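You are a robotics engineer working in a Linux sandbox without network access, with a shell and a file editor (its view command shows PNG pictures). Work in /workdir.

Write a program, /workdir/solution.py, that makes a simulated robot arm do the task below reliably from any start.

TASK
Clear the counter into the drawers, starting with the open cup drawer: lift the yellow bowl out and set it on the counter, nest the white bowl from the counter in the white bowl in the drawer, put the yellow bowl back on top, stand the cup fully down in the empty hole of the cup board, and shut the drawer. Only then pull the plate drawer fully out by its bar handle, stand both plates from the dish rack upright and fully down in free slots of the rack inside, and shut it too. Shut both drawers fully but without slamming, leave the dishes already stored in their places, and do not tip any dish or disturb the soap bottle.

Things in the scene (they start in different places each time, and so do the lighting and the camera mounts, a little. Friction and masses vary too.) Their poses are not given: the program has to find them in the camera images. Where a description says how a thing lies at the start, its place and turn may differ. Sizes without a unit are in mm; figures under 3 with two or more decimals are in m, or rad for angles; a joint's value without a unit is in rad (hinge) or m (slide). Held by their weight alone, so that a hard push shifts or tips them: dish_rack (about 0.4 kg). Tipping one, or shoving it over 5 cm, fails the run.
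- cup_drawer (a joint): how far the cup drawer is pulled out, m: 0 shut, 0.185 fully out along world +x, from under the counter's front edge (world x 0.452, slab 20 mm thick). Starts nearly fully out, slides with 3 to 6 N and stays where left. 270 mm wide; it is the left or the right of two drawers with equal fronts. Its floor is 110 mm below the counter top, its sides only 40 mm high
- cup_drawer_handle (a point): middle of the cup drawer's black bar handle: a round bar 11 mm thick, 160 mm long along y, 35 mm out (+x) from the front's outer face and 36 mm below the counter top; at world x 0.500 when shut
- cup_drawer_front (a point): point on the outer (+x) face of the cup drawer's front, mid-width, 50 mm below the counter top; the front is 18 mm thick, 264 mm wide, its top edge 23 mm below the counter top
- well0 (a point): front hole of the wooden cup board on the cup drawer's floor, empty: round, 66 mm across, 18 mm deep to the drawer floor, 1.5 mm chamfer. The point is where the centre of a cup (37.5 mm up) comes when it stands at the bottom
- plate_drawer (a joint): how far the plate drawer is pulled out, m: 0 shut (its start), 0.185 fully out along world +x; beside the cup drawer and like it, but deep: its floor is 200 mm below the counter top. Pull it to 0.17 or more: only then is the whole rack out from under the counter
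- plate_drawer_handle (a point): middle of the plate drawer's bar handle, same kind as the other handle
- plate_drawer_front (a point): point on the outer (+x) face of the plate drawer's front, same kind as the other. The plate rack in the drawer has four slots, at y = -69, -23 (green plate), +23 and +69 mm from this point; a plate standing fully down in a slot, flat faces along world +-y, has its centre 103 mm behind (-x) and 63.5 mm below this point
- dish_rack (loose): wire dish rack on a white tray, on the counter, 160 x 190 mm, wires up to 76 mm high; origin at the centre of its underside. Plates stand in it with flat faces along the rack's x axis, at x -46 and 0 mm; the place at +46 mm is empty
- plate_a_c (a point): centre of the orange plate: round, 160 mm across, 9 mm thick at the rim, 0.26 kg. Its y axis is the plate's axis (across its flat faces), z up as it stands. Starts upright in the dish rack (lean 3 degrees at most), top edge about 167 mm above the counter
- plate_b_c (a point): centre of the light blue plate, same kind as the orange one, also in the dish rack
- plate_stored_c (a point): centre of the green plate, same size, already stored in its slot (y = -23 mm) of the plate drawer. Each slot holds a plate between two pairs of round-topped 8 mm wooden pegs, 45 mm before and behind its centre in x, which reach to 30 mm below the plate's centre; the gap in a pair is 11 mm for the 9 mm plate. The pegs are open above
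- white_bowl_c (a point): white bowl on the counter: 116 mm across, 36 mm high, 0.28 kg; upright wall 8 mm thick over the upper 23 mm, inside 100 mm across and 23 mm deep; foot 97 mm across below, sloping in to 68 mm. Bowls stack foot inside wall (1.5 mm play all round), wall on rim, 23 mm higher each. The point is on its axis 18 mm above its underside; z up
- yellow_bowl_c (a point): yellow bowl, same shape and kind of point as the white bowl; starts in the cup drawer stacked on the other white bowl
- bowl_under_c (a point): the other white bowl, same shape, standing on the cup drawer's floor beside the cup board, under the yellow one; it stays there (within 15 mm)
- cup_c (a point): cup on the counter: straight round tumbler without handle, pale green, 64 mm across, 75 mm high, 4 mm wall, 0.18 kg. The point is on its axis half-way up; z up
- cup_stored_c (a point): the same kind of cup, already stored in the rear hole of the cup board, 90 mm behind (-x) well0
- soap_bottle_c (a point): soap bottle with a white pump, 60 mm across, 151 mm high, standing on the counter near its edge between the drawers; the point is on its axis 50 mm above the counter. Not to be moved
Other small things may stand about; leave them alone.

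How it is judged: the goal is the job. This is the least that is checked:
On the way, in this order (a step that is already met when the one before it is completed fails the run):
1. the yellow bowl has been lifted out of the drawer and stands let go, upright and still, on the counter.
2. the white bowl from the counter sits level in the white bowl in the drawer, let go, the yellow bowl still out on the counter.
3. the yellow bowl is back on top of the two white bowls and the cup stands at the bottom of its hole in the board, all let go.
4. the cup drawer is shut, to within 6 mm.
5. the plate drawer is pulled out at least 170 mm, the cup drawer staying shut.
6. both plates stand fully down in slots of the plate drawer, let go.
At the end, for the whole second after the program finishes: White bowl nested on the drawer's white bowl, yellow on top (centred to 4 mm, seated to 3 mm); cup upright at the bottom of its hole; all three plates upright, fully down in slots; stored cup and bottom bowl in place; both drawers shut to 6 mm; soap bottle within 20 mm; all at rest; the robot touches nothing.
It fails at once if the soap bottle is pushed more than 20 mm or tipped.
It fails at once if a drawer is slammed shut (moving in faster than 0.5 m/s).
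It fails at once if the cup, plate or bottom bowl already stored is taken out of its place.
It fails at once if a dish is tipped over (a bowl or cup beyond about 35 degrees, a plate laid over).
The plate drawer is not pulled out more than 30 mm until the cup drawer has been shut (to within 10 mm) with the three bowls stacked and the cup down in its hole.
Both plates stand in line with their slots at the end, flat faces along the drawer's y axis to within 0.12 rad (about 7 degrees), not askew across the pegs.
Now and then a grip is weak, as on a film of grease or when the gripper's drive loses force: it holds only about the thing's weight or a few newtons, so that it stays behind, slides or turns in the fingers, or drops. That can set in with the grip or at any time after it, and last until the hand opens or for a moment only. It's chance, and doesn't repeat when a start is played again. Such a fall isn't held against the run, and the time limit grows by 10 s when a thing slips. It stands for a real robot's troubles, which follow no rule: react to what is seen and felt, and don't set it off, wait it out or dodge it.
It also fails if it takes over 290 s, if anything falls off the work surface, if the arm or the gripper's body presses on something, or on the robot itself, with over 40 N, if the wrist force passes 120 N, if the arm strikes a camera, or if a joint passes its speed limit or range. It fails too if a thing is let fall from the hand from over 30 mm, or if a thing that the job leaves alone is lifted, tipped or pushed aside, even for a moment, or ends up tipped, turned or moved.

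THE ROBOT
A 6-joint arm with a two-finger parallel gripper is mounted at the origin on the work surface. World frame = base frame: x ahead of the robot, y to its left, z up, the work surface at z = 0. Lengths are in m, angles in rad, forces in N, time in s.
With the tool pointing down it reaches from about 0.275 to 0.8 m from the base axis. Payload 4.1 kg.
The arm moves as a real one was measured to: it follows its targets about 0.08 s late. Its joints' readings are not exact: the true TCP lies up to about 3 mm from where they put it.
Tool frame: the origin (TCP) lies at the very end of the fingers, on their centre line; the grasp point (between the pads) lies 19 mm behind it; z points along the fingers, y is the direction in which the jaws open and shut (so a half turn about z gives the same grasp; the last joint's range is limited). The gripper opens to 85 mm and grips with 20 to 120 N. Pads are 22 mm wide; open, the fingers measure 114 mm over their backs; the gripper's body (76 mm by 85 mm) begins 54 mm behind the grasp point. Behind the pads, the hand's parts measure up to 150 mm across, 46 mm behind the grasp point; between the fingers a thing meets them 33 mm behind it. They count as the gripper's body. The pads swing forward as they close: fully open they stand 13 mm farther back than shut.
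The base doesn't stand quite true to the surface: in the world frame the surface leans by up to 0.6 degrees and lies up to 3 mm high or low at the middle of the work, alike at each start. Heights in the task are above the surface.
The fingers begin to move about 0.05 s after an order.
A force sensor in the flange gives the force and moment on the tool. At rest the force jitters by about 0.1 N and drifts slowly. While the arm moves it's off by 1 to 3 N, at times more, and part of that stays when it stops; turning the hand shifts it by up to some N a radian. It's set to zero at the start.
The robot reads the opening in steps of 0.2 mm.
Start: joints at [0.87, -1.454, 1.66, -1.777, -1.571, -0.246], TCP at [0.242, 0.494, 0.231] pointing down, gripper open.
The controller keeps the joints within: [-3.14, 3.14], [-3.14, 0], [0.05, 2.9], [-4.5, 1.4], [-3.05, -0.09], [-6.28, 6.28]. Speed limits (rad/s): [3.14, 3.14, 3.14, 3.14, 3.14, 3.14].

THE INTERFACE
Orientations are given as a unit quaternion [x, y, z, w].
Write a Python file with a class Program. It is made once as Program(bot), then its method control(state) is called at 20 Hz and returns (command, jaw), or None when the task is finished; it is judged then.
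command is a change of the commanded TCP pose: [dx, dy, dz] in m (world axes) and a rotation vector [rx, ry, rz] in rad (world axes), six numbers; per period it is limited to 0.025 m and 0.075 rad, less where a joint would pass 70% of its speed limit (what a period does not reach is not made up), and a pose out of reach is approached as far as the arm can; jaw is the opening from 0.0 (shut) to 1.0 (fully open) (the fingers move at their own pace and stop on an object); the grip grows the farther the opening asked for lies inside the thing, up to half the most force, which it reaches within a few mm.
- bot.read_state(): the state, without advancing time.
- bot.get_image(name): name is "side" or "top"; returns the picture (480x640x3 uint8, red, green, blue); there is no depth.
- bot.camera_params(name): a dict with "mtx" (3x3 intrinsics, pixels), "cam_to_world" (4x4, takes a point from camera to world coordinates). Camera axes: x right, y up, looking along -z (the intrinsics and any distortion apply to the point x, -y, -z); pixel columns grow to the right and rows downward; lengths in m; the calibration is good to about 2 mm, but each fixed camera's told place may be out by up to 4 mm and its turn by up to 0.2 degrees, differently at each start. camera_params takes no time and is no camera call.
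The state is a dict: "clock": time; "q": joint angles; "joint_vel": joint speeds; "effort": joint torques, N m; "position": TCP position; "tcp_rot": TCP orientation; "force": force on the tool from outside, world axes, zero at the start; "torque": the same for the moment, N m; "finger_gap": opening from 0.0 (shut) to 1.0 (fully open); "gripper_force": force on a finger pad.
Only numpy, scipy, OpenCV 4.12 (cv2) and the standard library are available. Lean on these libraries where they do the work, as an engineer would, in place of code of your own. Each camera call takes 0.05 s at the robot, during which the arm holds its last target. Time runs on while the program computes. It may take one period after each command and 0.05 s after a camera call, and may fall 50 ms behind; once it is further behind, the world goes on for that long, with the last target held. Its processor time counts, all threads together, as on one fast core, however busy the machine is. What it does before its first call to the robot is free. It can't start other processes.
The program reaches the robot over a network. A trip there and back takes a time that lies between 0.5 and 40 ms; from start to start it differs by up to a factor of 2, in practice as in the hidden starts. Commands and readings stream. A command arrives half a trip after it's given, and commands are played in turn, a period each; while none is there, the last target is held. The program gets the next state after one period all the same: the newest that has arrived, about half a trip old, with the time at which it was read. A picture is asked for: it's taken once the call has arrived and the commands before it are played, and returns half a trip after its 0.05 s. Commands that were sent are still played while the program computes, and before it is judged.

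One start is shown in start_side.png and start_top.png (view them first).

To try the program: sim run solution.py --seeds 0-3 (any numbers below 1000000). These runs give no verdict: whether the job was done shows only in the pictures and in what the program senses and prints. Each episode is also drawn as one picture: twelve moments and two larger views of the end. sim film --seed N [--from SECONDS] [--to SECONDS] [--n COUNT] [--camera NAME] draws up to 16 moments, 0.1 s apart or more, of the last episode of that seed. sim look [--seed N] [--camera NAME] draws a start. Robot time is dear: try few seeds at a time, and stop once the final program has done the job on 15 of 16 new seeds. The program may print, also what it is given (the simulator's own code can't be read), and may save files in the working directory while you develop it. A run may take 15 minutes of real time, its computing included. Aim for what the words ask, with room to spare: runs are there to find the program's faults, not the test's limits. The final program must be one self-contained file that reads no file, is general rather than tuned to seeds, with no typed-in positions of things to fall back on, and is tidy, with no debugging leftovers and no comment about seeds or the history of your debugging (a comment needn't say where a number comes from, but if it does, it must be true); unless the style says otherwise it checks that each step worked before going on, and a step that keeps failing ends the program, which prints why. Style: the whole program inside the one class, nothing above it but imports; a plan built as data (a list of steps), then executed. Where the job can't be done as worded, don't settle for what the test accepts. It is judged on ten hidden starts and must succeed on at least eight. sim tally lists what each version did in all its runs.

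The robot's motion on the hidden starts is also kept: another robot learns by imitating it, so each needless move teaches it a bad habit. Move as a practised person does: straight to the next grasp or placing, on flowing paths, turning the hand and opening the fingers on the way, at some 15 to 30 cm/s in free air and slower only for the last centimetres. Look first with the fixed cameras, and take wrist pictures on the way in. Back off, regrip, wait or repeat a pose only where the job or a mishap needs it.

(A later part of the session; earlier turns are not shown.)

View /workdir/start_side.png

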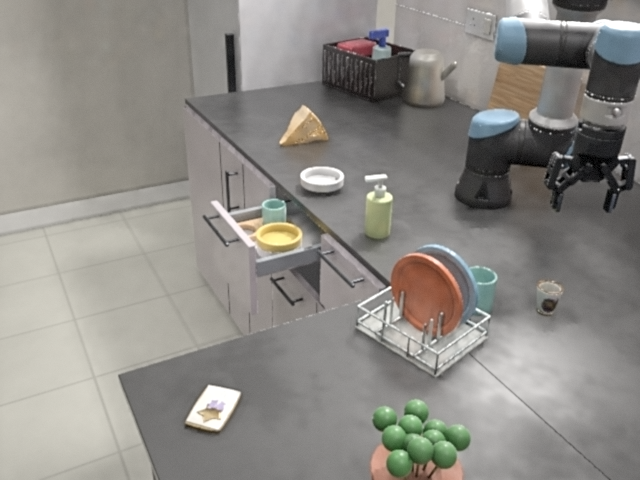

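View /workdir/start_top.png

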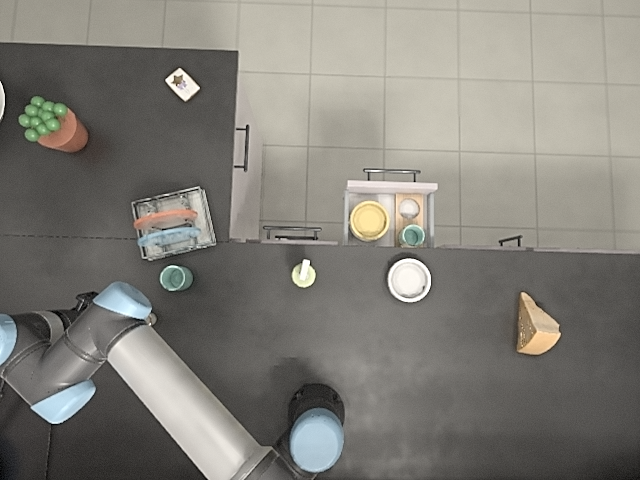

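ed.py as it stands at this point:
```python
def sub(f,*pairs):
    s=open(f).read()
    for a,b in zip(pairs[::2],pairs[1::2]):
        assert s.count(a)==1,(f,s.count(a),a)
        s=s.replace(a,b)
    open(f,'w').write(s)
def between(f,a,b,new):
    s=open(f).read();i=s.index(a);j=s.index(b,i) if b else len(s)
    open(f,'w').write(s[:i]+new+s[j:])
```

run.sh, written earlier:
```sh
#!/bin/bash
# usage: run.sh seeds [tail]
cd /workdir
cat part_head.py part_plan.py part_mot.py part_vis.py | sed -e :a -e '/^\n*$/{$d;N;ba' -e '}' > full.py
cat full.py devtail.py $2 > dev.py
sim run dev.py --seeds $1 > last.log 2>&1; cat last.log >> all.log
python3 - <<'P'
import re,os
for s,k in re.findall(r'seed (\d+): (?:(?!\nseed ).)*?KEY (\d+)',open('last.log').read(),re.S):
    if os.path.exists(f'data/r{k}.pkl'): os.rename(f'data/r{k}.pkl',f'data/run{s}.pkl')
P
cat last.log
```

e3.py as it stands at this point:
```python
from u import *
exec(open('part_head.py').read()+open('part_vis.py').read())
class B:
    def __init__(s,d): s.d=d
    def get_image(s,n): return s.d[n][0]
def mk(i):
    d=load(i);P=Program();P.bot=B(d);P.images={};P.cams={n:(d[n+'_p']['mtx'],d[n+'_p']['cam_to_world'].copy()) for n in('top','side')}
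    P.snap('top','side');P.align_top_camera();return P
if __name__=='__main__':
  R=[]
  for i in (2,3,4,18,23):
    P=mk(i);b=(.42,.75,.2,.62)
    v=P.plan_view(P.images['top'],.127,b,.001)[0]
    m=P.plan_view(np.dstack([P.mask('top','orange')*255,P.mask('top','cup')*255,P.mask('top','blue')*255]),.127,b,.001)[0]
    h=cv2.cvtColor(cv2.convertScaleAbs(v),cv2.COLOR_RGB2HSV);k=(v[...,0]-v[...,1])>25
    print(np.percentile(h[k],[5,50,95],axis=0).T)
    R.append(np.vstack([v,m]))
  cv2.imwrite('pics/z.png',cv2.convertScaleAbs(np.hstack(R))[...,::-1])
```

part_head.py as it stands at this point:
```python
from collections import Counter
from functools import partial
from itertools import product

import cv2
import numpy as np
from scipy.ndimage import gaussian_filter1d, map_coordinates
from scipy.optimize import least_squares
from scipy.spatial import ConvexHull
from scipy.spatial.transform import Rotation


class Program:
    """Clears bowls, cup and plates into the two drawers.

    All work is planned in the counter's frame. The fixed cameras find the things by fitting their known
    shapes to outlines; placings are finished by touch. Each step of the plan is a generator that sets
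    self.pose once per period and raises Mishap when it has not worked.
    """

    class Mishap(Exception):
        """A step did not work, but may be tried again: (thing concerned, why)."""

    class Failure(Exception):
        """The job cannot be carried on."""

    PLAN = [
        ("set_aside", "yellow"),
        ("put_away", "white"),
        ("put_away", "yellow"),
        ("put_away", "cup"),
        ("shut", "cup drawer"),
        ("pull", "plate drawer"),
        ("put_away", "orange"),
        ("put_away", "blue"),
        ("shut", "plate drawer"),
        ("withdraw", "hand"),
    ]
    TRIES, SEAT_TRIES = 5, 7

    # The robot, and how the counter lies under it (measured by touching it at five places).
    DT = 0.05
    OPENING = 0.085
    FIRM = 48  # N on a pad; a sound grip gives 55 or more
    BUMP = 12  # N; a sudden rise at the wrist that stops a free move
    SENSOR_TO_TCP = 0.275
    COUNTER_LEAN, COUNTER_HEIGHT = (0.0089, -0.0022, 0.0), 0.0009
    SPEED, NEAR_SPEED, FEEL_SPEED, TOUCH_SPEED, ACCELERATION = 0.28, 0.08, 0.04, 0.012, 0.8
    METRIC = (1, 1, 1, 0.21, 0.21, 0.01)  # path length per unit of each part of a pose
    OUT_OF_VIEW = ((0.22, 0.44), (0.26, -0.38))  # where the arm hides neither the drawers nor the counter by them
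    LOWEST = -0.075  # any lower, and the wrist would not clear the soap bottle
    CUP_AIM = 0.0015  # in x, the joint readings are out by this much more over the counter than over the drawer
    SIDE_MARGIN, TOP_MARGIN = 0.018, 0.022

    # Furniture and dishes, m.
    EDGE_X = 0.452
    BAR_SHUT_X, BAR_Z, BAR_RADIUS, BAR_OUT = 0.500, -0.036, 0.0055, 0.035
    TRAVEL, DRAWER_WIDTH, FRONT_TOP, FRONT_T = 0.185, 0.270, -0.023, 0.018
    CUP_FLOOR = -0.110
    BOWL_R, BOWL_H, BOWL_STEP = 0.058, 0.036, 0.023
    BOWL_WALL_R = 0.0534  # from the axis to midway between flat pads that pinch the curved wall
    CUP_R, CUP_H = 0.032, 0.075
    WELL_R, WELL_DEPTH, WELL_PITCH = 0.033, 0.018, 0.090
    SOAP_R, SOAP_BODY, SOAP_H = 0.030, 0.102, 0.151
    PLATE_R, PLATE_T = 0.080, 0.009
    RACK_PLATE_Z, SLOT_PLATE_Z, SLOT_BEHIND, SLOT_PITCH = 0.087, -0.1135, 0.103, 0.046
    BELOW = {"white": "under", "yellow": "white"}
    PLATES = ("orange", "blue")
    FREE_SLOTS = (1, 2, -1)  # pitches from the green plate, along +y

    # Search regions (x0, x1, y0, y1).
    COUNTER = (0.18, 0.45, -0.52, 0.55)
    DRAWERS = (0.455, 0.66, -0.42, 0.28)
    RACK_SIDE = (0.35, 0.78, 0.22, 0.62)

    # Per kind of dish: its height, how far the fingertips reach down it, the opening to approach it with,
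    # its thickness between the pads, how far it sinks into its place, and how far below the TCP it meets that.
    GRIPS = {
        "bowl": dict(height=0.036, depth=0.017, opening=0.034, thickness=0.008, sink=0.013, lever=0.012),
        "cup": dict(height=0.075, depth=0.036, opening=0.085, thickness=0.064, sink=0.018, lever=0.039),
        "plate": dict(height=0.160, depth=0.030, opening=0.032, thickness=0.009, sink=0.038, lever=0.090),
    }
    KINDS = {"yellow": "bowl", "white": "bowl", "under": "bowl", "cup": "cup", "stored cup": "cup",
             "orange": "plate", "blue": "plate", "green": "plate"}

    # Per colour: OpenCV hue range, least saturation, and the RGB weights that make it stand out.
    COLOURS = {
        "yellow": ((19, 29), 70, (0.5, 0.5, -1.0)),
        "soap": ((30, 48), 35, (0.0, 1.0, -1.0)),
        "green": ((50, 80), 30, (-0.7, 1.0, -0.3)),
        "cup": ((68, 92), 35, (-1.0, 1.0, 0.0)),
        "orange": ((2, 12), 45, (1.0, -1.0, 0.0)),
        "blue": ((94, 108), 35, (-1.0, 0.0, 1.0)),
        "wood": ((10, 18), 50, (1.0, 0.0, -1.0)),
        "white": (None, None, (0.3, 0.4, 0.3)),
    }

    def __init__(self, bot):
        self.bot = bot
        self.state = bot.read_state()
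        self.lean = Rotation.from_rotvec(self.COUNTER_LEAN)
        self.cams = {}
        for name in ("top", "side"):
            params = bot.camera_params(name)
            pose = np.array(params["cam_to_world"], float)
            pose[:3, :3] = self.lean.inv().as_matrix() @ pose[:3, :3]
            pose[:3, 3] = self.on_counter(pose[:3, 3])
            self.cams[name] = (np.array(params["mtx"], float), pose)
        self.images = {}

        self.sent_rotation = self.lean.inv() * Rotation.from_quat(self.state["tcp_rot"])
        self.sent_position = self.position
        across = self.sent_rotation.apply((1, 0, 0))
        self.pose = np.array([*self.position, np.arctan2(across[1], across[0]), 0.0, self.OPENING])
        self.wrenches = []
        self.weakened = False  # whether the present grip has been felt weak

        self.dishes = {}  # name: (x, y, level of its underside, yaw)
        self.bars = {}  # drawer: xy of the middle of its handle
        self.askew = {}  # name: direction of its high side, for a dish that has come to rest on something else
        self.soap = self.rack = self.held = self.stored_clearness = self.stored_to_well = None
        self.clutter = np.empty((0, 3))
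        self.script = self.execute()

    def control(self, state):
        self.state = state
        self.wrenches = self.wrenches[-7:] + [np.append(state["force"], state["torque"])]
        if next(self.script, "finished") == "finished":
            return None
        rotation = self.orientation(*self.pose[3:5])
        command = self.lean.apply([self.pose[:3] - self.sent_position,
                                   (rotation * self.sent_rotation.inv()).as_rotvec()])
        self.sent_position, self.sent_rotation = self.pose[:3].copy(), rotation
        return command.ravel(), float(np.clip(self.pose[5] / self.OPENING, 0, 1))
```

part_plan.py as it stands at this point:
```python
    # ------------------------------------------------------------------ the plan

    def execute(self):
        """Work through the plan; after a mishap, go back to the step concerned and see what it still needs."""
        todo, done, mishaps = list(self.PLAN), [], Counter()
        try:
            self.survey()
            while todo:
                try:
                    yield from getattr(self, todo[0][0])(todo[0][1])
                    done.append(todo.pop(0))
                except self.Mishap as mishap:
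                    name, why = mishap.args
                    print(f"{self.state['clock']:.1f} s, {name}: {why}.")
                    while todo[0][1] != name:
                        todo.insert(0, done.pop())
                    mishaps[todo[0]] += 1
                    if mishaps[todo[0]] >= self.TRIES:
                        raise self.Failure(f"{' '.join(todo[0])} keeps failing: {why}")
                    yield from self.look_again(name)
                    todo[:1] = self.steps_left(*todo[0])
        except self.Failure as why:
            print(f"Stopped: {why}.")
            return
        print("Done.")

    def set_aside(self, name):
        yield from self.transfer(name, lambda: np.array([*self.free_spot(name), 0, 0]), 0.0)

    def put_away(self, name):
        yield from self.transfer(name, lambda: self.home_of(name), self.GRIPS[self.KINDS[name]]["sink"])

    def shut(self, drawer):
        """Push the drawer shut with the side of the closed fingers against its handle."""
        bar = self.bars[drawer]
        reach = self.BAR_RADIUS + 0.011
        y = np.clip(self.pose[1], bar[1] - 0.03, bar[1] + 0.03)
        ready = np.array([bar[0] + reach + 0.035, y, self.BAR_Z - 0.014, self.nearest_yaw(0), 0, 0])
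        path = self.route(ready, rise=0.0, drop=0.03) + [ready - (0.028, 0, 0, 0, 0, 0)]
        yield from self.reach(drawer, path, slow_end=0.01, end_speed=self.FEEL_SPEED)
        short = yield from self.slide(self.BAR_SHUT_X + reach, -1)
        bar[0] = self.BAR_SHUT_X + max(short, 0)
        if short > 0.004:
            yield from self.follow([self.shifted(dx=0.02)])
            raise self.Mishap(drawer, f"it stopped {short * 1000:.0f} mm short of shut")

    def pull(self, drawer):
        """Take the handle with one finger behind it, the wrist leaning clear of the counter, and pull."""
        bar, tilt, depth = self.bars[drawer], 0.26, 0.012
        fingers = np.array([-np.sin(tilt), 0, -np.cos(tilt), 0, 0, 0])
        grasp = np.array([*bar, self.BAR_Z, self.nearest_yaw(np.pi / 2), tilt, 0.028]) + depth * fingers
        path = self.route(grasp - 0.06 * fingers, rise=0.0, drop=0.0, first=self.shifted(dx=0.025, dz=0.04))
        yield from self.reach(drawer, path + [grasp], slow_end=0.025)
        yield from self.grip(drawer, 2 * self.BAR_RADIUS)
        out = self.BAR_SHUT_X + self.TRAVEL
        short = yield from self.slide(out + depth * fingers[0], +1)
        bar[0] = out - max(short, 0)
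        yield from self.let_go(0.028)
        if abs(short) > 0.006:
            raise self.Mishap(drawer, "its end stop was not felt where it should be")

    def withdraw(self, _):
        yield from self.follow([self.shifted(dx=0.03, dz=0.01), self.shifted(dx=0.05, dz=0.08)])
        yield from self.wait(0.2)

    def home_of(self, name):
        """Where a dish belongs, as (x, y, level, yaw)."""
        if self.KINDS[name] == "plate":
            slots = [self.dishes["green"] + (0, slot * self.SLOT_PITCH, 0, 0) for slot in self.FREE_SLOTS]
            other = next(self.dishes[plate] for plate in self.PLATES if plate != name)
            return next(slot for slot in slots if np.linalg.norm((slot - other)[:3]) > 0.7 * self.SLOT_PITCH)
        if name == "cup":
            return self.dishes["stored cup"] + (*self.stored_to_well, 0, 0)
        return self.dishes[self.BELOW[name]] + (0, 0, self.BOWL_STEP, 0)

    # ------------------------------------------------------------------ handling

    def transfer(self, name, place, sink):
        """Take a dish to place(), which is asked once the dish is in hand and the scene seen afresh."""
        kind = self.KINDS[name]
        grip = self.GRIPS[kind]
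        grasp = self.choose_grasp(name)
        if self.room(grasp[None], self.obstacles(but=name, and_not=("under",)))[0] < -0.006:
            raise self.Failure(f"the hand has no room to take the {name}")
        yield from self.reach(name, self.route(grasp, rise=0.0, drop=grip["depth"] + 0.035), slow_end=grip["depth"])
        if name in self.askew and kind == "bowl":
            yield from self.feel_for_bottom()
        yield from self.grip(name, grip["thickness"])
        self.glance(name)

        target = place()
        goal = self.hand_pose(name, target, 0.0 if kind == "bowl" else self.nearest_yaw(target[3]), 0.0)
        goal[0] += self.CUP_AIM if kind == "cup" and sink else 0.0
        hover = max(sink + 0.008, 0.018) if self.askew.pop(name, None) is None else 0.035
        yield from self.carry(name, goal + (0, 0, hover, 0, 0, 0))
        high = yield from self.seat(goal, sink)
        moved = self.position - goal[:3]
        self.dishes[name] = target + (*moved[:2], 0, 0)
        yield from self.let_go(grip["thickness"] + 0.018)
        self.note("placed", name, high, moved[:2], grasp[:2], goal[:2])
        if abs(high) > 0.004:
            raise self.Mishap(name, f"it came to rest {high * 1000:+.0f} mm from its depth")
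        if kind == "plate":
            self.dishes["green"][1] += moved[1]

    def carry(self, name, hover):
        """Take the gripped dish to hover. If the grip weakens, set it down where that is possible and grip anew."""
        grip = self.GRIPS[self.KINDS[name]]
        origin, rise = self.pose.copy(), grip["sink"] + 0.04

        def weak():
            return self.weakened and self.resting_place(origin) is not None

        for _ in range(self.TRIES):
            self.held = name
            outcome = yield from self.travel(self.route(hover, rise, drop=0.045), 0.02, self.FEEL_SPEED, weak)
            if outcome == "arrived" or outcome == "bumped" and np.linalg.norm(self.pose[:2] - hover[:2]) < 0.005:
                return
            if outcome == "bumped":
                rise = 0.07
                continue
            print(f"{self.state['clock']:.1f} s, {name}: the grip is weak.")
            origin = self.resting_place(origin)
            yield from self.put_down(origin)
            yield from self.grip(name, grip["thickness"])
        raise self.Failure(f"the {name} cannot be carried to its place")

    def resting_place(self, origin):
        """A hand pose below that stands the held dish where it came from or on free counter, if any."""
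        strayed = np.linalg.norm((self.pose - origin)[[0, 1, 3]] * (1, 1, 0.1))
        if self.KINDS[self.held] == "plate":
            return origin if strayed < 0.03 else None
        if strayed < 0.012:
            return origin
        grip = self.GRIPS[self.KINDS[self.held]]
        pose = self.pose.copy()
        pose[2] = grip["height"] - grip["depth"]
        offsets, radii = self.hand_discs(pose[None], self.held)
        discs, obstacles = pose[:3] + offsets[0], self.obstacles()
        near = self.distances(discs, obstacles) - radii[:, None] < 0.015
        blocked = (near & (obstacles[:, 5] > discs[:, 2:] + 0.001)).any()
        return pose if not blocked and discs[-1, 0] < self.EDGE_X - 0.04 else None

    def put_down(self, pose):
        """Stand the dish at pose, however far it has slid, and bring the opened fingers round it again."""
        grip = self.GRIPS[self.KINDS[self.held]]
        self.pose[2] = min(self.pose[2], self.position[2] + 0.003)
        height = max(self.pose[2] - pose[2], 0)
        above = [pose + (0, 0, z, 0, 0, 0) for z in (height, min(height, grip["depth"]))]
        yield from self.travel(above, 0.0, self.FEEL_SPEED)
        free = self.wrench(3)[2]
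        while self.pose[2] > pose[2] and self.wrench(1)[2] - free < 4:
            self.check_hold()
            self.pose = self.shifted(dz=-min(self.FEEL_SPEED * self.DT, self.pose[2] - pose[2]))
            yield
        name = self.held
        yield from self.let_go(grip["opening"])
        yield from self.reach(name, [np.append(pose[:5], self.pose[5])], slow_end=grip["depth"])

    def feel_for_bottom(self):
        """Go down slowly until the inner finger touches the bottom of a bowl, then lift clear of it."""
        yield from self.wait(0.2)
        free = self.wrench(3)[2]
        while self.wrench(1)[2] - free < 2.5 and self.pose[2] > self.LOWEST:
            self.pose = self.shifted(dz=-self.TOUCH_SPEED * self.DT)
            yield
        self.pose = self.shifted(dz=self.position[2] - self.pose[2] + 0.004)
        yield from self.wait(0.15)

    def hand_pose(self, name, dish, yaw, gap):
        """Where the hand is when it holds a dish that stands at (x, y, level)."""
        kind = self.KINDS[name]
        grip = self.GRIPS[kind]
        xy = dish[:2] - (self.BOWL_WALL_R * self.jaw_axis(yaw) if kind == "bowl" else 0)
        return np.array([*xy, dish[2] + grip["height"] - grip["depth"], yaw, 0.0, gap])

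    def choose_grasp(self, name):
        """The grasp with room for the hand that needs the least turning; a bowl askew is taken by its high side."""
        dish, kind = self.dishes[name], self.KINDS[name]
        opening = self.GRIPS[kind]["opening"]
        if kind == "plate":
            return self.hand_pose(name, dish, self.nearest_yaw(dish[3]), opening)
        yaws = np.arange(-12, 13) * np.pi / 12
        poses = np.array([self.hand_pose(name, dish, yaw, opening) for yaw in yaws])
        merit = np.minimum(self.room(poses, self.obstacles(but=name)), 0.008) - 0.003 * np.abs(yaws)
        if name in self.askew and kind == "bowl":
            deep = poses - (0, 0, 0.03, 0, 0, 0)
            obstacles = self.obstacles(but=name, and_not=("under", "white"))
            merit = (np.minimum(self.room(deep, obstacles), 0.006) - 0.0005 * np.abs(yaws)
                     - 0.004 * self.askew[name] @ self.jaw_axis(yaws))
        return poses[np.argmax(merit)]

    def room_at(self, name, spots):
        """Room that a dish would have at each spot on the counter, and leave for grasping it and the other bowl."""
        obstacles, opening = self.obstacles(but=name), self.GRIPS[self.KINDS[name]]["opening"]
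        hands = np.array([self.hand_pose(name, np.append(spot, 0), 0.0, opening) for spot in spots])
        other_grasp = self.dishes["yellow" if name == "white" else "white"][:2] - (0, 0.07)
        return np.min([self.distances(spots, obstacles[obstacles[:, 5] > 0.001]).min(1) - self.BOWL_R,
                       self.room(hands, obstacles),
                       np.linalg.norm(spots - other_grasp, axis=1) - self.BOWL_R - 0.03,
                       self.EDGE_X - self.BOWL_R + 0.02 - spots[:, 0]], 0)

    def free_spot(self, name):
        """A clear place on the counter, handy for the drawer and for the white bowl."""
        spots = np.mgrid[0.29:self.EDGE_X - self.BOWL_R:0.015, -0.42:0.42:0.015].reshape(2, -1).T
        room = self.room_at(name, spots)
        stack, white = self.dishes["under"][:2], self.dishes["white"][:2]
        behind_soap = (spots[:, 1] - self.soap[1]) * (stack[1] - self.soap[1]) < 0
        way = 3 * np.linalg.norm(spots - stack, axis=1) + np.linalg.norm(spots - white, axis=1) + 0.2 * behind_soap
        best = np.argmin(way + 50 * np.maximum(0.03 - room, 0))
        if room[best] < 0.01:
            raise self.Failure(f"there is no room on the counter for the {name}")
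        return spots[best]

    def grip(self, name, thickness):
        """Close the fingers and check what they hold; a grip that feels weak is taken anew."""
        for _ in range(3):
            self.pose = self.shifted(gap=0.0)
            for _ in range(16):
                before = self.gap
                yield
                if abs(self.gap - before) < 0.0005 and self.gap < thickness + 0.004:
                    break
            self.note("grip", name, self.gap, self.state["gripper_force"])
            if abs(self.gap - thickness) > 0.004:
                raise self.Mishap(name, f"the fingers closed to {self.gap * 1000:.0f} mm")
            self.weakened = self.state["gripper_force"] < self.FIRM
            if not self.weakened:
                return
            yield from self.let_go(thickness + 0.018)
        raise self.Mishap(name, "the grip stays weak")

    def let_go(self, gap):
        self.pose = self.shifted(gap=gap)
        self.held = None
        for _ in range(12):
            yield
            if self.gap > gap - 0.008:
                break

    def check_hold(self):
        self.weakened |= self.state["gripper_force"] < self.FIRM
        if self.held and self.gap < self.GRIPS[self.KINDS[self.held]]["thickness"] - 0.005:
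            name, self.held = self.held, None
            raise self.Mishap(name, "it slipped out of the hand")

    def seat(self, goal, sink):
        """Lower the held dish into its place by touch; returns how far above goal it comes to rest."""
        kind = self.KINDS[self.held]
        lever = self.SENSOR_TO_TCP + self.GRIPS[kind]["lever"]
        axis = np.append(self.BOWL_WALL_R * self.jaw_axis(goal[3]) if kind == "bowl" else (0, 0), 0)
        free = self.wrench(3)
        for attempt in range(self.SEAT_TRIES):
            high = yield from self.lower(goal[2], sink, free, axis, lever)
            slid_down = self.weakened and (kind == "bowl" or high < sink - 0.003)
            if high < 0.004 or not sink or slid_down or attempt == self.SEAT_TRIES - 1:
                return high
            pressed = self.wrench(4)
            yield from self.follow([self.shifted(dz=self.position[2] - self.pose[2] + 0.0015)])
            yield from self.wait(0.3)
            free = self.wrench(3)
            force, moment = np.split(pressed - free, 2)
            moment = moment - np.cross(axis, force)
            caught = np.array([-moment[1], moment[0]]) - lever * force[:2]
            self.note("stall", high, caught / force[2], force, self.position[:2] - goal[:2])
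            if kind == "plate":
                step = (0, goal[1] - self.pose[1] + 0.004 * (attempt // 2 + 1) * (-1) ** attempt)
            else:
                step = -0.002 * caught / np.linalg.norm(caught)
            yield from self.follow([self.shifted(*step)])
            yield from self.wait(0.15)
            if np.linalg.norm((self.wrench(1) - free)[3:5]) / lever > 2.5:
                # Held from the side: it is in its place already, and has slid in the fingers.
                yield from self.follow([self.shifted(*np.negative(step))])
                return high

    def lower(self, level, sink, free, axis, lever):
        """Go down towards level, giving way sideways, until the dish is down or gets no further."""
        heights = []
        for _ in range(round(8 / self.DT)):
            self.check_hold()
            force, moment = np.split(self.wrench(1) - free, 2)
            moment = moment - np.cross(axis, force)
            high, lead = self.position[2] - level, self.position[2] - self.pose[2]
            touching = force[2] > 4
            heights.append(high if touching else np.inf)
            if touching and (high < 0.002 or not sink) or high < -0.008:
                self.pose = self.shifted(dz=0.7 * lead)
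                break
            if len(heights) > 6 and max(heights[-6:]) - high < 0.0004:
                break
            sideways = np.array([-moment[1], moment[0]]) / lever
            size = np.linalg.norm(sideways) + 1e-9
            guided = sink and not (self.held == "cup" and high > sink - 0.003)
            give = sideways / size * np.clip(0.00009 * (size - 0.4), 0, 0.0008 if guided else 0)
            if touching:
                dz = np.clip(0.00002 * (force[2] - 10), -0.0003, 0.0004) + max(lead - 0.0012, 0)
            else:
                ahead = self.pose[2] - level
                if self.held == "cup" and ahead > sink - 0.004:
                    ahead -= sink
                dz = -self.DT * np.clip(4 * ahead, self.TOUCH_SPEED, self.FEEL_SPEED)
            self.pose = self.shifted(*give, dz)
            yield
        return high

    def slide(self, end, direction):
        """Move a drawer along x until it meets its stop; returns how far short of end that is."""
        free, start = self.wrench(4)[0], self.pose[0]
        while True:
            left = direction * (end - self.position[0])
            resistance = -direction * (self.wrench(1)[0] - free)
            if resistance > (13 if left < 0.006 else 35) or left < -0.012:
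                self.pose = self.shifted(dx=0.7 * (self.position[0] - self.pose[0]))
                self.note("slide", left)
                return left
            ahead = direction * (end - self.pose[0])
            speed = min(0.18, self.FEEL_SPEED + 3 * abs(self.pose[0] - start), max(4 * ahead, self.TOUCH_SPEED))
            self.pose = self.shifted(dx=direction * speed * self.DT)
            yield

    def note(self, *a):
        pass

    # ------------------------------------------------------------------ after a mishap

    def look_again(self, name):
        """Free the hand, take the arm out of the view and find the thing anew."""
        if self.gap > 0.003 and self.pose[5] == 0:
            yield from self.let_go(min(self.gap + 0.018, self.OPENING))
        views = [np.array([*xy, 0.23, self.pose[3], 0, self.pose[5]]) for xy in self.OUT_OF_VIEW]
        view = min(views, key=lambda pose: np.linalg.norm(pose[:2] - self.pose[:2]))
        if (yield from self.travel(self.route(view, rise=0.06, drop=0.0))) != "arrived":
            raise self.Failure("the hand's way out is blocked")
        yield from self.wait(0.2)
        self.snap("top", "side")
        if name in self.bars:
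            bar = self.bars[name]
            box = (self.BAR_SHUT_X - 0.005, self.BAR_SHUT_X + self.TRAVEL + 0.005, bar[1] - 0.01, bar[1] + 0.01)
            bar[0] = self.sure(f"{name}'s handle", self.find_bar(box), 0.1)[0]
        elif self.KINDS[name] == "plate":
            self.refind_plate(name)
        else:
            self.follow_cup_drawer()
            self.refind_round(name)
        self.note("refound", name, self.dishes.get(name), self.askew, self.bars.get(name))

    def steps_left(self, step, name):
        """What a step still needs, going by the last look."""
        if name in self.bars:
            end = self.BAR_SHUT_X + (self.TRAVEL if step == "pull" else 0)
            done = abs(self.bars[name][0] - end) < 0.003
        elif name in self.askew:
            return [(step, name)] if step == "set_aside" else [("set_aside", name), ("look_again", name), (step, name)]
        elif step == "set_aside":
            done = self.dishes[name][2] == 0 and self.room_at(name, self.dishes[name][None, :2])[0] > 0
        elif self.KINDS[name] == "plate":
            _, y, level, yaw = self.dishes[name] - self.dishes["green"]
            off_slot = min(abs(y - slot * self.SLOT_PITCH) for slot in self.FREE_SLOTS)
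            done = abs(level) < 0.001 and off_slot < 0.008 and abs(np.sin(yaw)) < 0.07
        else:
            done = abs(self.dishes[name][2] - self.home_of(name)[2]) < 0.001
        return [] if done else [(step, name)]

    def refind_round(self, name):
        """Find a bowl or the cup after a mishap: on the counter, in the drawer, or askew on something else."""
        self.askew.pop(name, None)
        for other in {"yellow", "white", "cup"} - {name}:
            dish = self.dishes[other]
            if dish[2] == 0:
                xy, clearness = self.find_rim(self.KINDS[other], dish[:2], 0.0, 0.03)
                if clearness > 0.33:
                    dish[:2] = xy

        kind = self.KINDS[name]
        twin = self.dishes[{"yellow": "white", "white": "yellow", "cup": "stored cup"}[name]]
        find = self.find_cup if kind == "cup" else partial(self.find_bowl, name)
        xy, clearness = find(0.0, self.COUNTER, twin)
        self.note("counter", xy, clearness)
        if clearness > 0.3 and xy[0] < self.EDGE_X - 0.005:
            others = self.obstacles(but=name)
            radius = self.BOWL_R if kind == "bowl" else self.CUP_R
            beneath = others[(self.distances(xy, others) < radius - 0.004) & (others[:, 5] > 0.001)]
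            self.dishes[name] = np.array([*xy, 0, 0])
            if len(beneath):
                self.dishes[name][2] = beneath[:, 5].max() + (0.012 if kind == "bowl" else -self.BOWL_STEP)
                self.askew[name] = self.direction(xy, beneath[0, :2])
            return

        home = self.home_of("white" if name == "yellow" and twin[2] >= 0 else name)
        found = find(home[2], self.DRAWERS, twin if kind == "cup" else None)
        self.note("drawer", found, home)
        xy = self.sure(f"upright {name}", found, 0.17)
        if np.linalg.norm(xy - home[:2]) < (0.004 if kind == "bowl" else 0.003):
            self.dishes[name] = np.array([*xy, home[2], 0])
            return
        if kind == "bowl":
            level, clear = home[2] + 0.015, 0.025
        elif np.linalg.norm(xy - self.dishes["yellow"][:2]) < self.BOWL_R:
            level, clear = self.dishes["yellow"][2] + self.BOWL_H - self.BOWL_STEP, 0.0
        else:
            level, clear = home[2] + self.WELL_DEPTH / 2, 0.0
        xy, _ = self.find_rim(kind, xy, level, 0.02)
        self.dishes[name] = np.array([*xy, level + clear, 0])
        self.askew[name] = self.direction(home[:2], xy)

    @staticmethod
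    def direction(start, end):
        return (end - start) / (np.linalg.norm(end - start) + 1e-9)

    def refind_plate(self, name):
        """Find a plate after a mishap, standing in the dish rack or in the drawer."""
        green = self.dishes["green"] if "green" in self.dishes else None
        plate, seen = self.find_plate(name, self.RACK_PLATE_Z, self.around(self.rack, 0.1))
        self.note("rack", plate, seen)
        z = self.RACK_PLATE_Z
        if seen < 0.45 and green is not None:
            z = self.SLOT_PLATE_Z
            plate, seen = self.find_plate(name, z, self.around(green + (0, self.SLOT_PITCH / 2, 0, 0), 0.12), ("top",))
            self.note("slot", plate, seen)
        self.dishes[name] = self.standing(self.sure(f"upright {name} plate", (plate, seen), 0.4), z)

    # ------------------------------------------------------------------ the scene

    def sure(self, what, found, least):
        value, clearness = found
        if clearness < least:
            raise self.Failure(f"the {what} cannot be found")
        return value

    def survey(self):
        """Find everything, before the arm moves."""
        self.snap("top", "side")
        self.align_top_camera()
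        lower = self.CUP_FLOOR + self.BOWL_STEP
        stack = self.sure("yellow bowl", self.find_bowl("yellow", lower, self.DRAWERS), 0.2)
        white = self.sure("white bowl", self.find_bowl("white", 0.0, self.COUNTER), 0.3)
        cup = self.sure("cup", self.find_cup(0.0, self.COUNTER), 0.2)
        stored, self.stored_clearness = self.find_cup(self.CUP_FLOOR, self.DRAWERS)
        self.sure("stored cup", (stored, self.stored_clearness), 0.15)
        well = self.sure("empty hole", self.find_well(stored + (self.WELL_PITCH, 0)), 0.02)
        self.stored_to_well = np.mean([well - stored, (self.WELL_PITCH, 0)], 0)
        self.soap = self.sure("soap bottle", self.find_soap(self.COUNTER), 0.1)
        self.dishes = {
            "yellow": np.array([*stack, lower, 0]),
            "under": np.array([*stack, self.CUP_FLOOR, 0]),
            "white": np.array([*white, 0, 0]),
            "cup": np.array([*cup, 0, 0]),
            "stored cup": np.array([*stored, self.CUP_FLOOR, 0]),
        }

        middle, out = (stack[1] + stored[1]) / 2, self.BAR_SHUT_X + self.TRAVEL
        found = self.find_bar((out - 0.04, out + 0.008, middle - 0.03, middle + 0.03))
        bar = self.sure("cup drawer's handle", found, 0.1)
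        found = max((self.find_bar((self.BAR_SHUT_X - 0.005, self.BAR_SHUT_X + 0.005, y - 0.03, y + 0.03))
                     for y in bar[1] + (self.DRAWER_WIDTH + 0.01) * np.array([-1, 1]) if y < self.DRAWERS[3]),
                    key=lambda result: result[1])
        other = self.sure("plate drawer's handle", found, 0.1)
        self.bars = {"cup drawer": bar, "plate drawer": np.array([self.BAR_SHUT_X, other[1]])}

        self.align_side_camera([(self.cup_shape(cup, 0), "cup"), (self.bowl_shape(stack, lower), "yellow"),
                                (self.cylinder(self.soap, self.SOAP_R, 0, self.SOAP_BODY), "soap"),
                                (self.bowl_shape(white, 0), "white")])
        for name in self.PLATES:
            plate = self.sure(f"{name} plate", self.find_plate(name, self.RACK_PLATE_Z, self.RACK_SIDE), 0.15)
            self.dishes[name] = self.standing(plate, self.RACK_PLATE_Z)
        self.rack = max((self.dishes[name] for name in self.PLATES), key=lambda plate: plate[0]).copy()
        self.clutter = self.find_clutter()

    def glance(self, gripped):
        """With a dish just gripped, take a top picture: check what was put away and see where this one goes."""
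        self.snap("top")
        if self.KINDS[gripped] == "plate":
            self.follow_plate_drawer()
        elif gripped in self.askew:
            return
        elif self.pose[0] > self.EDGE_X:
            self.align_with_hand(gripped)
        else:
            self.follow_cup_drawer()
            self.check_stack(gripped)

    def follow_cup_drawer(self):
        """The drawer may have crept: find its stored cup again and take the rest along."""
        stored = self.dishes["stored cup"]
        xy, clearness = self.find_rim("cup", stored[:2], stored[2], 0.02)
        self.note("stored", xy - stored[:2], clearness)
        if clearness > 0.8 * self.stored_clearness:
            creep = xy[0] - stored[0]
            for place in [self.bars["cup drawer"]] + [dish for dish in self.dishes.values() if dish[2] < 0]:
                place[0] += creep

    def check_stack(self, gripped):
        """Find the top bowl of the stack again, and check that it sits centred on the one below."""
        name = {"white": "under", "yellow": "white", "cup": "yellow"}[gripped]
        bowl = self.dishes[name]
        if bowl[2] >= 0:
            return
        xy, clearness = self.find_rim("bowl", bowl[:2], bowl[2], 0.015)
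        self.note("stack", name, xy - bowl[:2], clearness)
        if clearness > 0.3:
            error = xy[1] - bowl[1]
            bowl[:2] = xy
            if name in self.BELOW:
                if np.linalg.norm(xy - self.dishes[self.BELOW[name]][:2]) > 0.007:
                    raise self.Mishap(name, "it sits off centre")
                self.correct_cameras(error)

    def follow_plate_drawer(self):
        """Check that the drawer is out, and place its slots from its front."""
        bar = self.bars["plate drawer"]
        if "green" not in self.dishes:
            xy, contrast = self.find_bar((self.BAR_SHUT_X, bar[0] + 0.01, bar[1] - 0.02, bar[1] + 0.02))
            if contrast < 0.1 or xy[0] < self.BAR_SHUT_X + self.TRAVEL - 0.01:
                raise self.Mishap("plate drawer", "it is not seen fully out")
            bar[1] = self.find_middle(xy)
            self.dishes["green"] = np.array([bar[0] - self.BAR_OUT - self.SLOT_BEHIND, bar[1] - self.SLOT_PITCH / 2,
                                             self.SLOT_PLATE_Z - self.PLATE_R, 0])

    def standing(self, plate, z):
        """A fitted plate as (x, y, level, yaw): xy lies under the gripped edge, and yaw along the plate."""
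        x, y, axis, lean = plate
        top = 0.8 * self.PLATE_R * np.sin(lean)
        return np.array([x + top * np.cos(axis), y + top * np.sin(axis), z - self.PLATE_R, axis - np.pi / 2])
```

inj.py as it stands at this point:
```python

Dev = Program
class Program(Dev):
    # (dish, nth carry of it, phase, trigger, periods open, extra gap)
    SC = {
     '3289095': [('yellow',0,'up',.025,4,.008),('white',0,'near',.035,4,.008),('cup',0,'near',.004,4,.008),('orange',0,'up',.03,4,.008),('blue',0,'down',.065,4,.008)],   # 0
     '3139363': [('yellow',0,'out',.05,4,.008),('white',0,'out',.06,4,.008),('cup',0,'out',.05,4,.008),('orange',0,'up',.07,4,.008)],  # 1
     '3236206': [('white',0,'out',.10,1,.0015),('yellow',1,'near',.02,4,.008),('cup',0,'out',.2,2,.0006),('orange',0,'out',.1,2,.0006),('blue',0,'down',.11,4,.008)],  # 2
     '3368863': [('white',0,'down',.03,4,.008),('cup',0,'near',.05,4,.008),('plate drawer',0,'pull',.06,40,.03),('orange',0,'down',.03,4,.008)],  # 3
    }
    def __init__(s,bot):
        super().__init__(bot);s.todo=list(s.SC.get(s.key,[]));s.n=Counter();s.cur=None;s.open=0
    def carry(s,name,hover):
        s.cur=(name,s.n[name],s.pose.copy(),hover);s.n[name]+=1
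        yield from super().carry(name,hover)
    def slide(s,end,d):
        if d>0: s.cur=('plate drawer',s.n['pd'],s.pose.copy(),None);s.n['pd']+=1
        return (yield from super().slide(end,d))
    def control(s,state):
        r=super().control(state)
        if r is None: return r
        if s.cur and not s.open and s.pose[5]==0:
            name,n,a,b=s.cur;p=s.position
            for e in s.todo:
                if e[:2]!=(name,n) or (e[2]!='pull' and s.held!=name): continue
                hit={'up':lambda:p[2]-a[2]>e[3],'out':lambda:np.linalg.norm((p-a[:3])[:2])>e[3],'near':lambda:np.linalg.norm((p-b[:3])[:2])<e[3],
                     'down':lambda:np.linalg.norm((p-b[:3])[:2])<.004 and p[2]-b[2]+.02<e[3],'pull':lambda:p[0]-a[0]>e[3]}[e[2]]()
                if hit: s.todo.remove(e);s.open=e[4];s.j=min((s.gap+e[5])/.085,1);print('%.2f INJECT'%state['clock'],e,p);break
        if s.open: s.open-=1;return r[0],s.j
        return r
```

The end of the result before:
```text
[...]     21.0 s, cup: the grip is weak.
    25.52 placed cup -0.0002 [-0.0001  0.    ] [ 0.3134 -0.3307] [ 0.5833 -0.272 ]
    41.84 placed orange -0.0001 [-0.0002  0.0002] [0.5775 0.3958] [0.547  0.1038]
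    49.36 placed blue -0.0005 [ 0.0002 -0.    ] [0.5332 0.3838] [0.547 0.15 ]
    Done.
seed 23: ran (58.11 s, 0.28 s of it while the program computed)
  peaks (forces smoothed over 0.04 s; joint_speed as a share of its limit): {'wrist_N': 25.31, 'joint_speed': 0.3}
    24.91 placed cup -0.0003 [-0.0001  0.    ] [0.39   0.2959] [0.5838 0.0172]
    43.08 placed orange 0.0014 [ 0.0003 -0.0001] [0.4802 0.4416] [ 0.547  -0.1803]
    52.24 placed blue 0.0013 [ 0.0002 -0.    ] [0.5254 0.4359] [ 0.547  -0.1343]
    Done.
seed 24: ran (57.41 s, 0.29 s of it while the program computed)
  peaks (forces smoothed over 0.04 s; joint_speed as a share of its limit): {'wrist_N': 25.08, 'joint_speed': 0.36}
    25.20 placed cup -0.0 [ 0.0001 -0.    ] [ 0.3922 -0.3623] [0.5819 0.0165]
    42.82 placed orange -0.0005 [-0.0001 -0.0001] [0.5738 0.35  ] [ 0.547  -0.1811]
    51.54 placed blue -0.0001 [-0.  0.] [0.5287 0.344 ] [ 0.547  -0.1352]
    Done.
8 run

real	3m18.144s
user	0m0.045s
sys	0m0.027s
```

```bash
cd /workdir; python3 - <<'E'
from ed import *
sub('part_head.py','''    CUP_AIM = 0.0015  # in x, the joint readings are out by this much more over the counter than over the drawer
''','''    # How much more the joint readings are out in x over the counter than over the cup's hole: at y = 0, and per m of y.
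    READING_ERROR = (0.0017, 0.0012)
''')
sub('part_plan.py','''        goal[0] += self.CUP_AIM if kind == "cup" and sink else 0.0
''','''        if kind == "cup" and sink:
            goal[0] += np.dot(self.READING_ERROR, (1, grasp[1]))
''','''        elif self.pose[0] > self.EDGE_X:
            self.align_with_hand(gripped)
        else:
            self.follow_cup_drawer()
            self.check_stack(gripped)
''','''        elif self.pose[0] < self.EDGE_X:
            self.follow_cup_drawer()
            self.check_stack(gripped)
        elif self.KINDS[gripped] == "bowl":
            self.align_with_hand(gripped)
''')
E
cat > inj2.py <<'E'

Dev = Program
class Program(Dev):
    SC = {'3289095': {'white':(.02,0),'yellow':(0,-.022),'cup':(.007,.003)},
          '3139363': {'white':(-.008,-.018),'yellow':(.012,.012),'cup':(0,-.012)}}
    def __init__(s,bot):
        super().__init__(bot);s.todo=dict(s.SC.get(s.key,{}))
    def seat(s,goal,sink):
        if sink and s.held in s.todo:
            o=s.todo.pop(s.held);print('%.2f INJECT'%s.state['clock'],s.held,o)
            yield from s.follow([s.shifted(*o)]);yield from s.wait(.2)
            yield from s.lower(goal[2]+.013,0,s.wrench(3),np.zeros(3),.3)
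            return .013
        return (yield from super().seat(goal,sink))
    def shut(s,d):
        yield from super().shut(d);raise s.Failure('end of test')
E
./run.sh 0,1 inj2.py | grep -v -E 'stored|handeye|KEY|printed|grip [a-z ]* 0.0[0-9]* [56]'
```

```text
seed 0: ran (86.09 s, 0.34 s of it while the program computed)
  peaks (forces smoothed over 0.04 s; joint_speed as a share of its limit): {'wrist_N': 26.97, 'joint_speed': 0.32}
    6.4 s, yellow: the grip is weak.
    9.67 placed yellow -0.0 [-0. -0.] [ 0.5353 -0.1967] [ 0.305  -0.1434]
    12.72 stack under [0.0003 0.0006] 0.5823
    15.78 INJECT white (0.02, 0)
    17.18 placed white 0.013 [ 0.02 -0.  ] [0.3842 0.3478] [ 0.5356 -0.1979]
    17.2 s, white: it came to rest +13 mm from its depth.
    19.43 counter [0.2003 0.3593] 0.0133
    19.43 drawer (array([ 0.5499, -0.1459]), 0.57433724) [ 0.5357 -0.1445 -0.087   0.    ]
    19.43 refound white [ 0.5473 -0.144  -0.047   0.    ] {'white': array([0.9988, 0.0484])} None
    28.98 placed white 0.0026 [-0.0001  0.0001] [ 0.574  -0.1902] [ 0.38   -0.3684]
    30.43 counter [ 0.3833 -0.3149] 0.6426
    30.43 refound white [ 0.3833 -0.3149  0.      0.    ] {} None
    32.37 stack under [-0.0005  0.0011] 0.607
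    35.38 placed white -0.0004 [-0.0001  0.    ] [ 0.3833 -0.3683] [ 0.5351 -0.1969]
    37.68 stack white [ 0.0006 -0.0001] 0.5857
    39.80 INJECT yellow (0, -0.022)
    41.10 placed yellow 0.013 [-0.0001 -0.022 ] [ 0.307  -0.1438] [ 0.5359 -0.1968]
    41.1 s, yellow: it came to rest +13 mm from its depth.
    43.25 counter [ 0.4534 -0.1442] 0.0327
    43.25 drawer (array([ 0.5373, -0.1606]), 0.53773284) [ 0.5359 -0.1434 -0.064   0.    ]
    43.25 refound yellow [ 0.5348 -0.1585 -0.024   0.    ] {'yellow': array([-0.0746, -0.9972])} None
    51.75 placed yellow 0.0068 [-0.     -0.0001] [ 0.5348 -0.2119] [ 0.365  -0.3534]
    51.8 s, yellow: it came to rest +7 mm from its depth.
    53.20 counter [ 0.3663 -0.3032] 0.6607
    53.20 refound yellow [ 0.3663 -0.3032  0.      0.    ] {} None
    54.38 counter [ 0.3663 -0.3032] 0.6607
    54.38 refound yellow [ 0.3663 -0.3032  0.      0.    ] {} None
    56.26 stack white [ 0.0001 -0.0005] 0.5982
    59.37 placed yellow -0.0004 [-0.0001  0.    ] [ 0.3663 -0.3566] [ 0.5359 -0.1968]
    61.52 stack yellow [0.001  0.0002] 0.5139
    63.38 INJECT cup (0.007, 0.003)
    64.28 placed cup 0.013 [0.0068 0.0031] [ 0.3968 -0.1831] [ 0.5819 -0.2714]
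    64.3 s, cup: it came to rest +13 mm from its depth.
    66.53 counter [ 0.4626 -0.2643] 0.0754
    66.53 drawer (array([ 0.567 , -0.2803]), 0.51141715) [ 0.5811 -0.2714 -0.11    0.    ]
    66.53 refound cup [ 0.5653 -0.2779 -0.101   0.    ] {'cup': array([-0.9235, -0.3837])} None
    72.13 placed cup 0.0102 [-0.0001  0.0001] [ 0.5653 -0.2779] [ 0.38 -0.15]
    72.1 s, cup: it came to rest +10 mm from its depth.
    73.93 counter [ 0.3931 -0.1448] 0.6755
    73.93 refound cup [ 0.3931 -0.1448  0.      0.    ] {} None
    75.12 counter [ 0.3931 -0.1448] 0.6764
    75.12 refound cup [ 0.3931 -0.1448  0.      0.    ] {} None
    77.60 stack yellow [-0. -0.] 0.5159
    81.22 placed cup 0.0003 [-0.0001  0.0001] [ 0.3931 -0.1448] [ 0.5808 -0.2713]
    84.72 slide -0.0003
    Stopped: end of test.
seed 1: ran (75.57 s, 0.29 s of it while the program computed)
  peaks (forces smoothed over 0.04 s; joint_speed as a share of its limit): {'wrist_N': 31.3, 'joint_speed': 0.42}
    3.8 s, yellow: the grip is weak.
    7.33 placed yellow 0.0006 [-0.     -0.0001] [0.5341 0.0915] [0.38   0.1716]
    9.13 stack under [0.0003 0.0037] 0.5585
    11.45 INJECT white (-0.008, -0.018)
    12.80 placed white 0.013 [-0.0081 -0.018 ] [0.2952 0.3054] [0.5345 0.0892]
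    12.8 s, white: it came to rest +13 mm from its depth.
    15.50 counter [0.2646 0.4098] 0.0706
    15.50 drawer (array([0.53, 0.13]), 0.29615924) [ 0.5346  0.1426 -0.087   0.    ]
    15.50 refound white [ 0.5297  0.1339 -0.047   0.    ] {'white': array([-0.4901, -0.8717])} None
    25.15 placed white 0.0042 [-0.0001 -0.    ] [0.5159 0.0824] [0.365  0.3516]
    25.1 s, white: it came to rest +4 mm from its depth.
    26.75 counter [0.3656 0.4023] 0.6276
    26.75 refound white [0.3656 0.4023 0.     0.    ] {} None
    27.93 counter [0.3656 0.4023] 0.6279
    27.93 refound white [0.3656 0.4023 0.     0.    ] {} None
    29.97 stack under [0.0002 0.0007] 0.5391
    33.43 placed white -0.0008 [ 0.     -0.0001] [0.3656 0.3489] [0.5349 0.0899]
    35.38 stack white [-0.      0.0003] 0.4722
    37.05 INJECT yellow (0.012, 0.012)
    38.45 placed yellow 0.013 [0.0121 0.012 ] [0.3817 0.1712] [0.5349 0.0899]
    38.5 s, yellow: it came to rest +13 mm from its depth.
    41.10 counter [0.46   0.1477] 0.0412
    41.10 drawer (array([0.5441, 0.1523]), 0.48232964) [ 0.5348  0.1433 -0.064   0.    ]
    41.10 refound yellow [ 0.5414  0.1506 -0.024   0.    ] {'yellow': array([0.666 , 0.7459])} None
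    52.05 placed yellow 0.0034 [-0. -0.] [0.5792 0.1884] [0.38   0.1866]
    54.05 counter [0.3822 0.2372] 0.6749
    54.05 refound yellow [0.3822 0.2372 0.     0.    ] {} None
    56.48 stack white [-0.0006 -0.0016] 0.4909
    59.25 placed yellow -0.0003 [ 0.     -0.0001] [0.3822 0.1838] [0.5341 0.0899]
    62.05 stack yellow [0.0002 0.0017] 0.5472
    62.3 s, cup: the grip is weak.
    65.17 INJECT cup (0, -0.012)
    66.17 placed cup 0.013 [ 0.0004 -0.012 ] [ 0.3857 -0.232 ] [0.5816 0.0137]
    66.2 s, cup: it came to rest +13 mm from its depth.
    68.92 counter [0.4534 0.0107] 0.0594
    68.92 drawer (array([0.5813, 0.0133]), 0.53968143) [ 0.581   0.0137 -0.11    0.    ]
    68.92 refound cup [ 0.5813  0.0133 -0.11    0.    ] {} None
    74.25 slide -0.0007
    Stopped: end of test.
seed 0 drawn, picture: /workdir/pics/film_65_0.png
seed 1 drawn, picture: /workdir/pics/film_65_1.png
2 run
```

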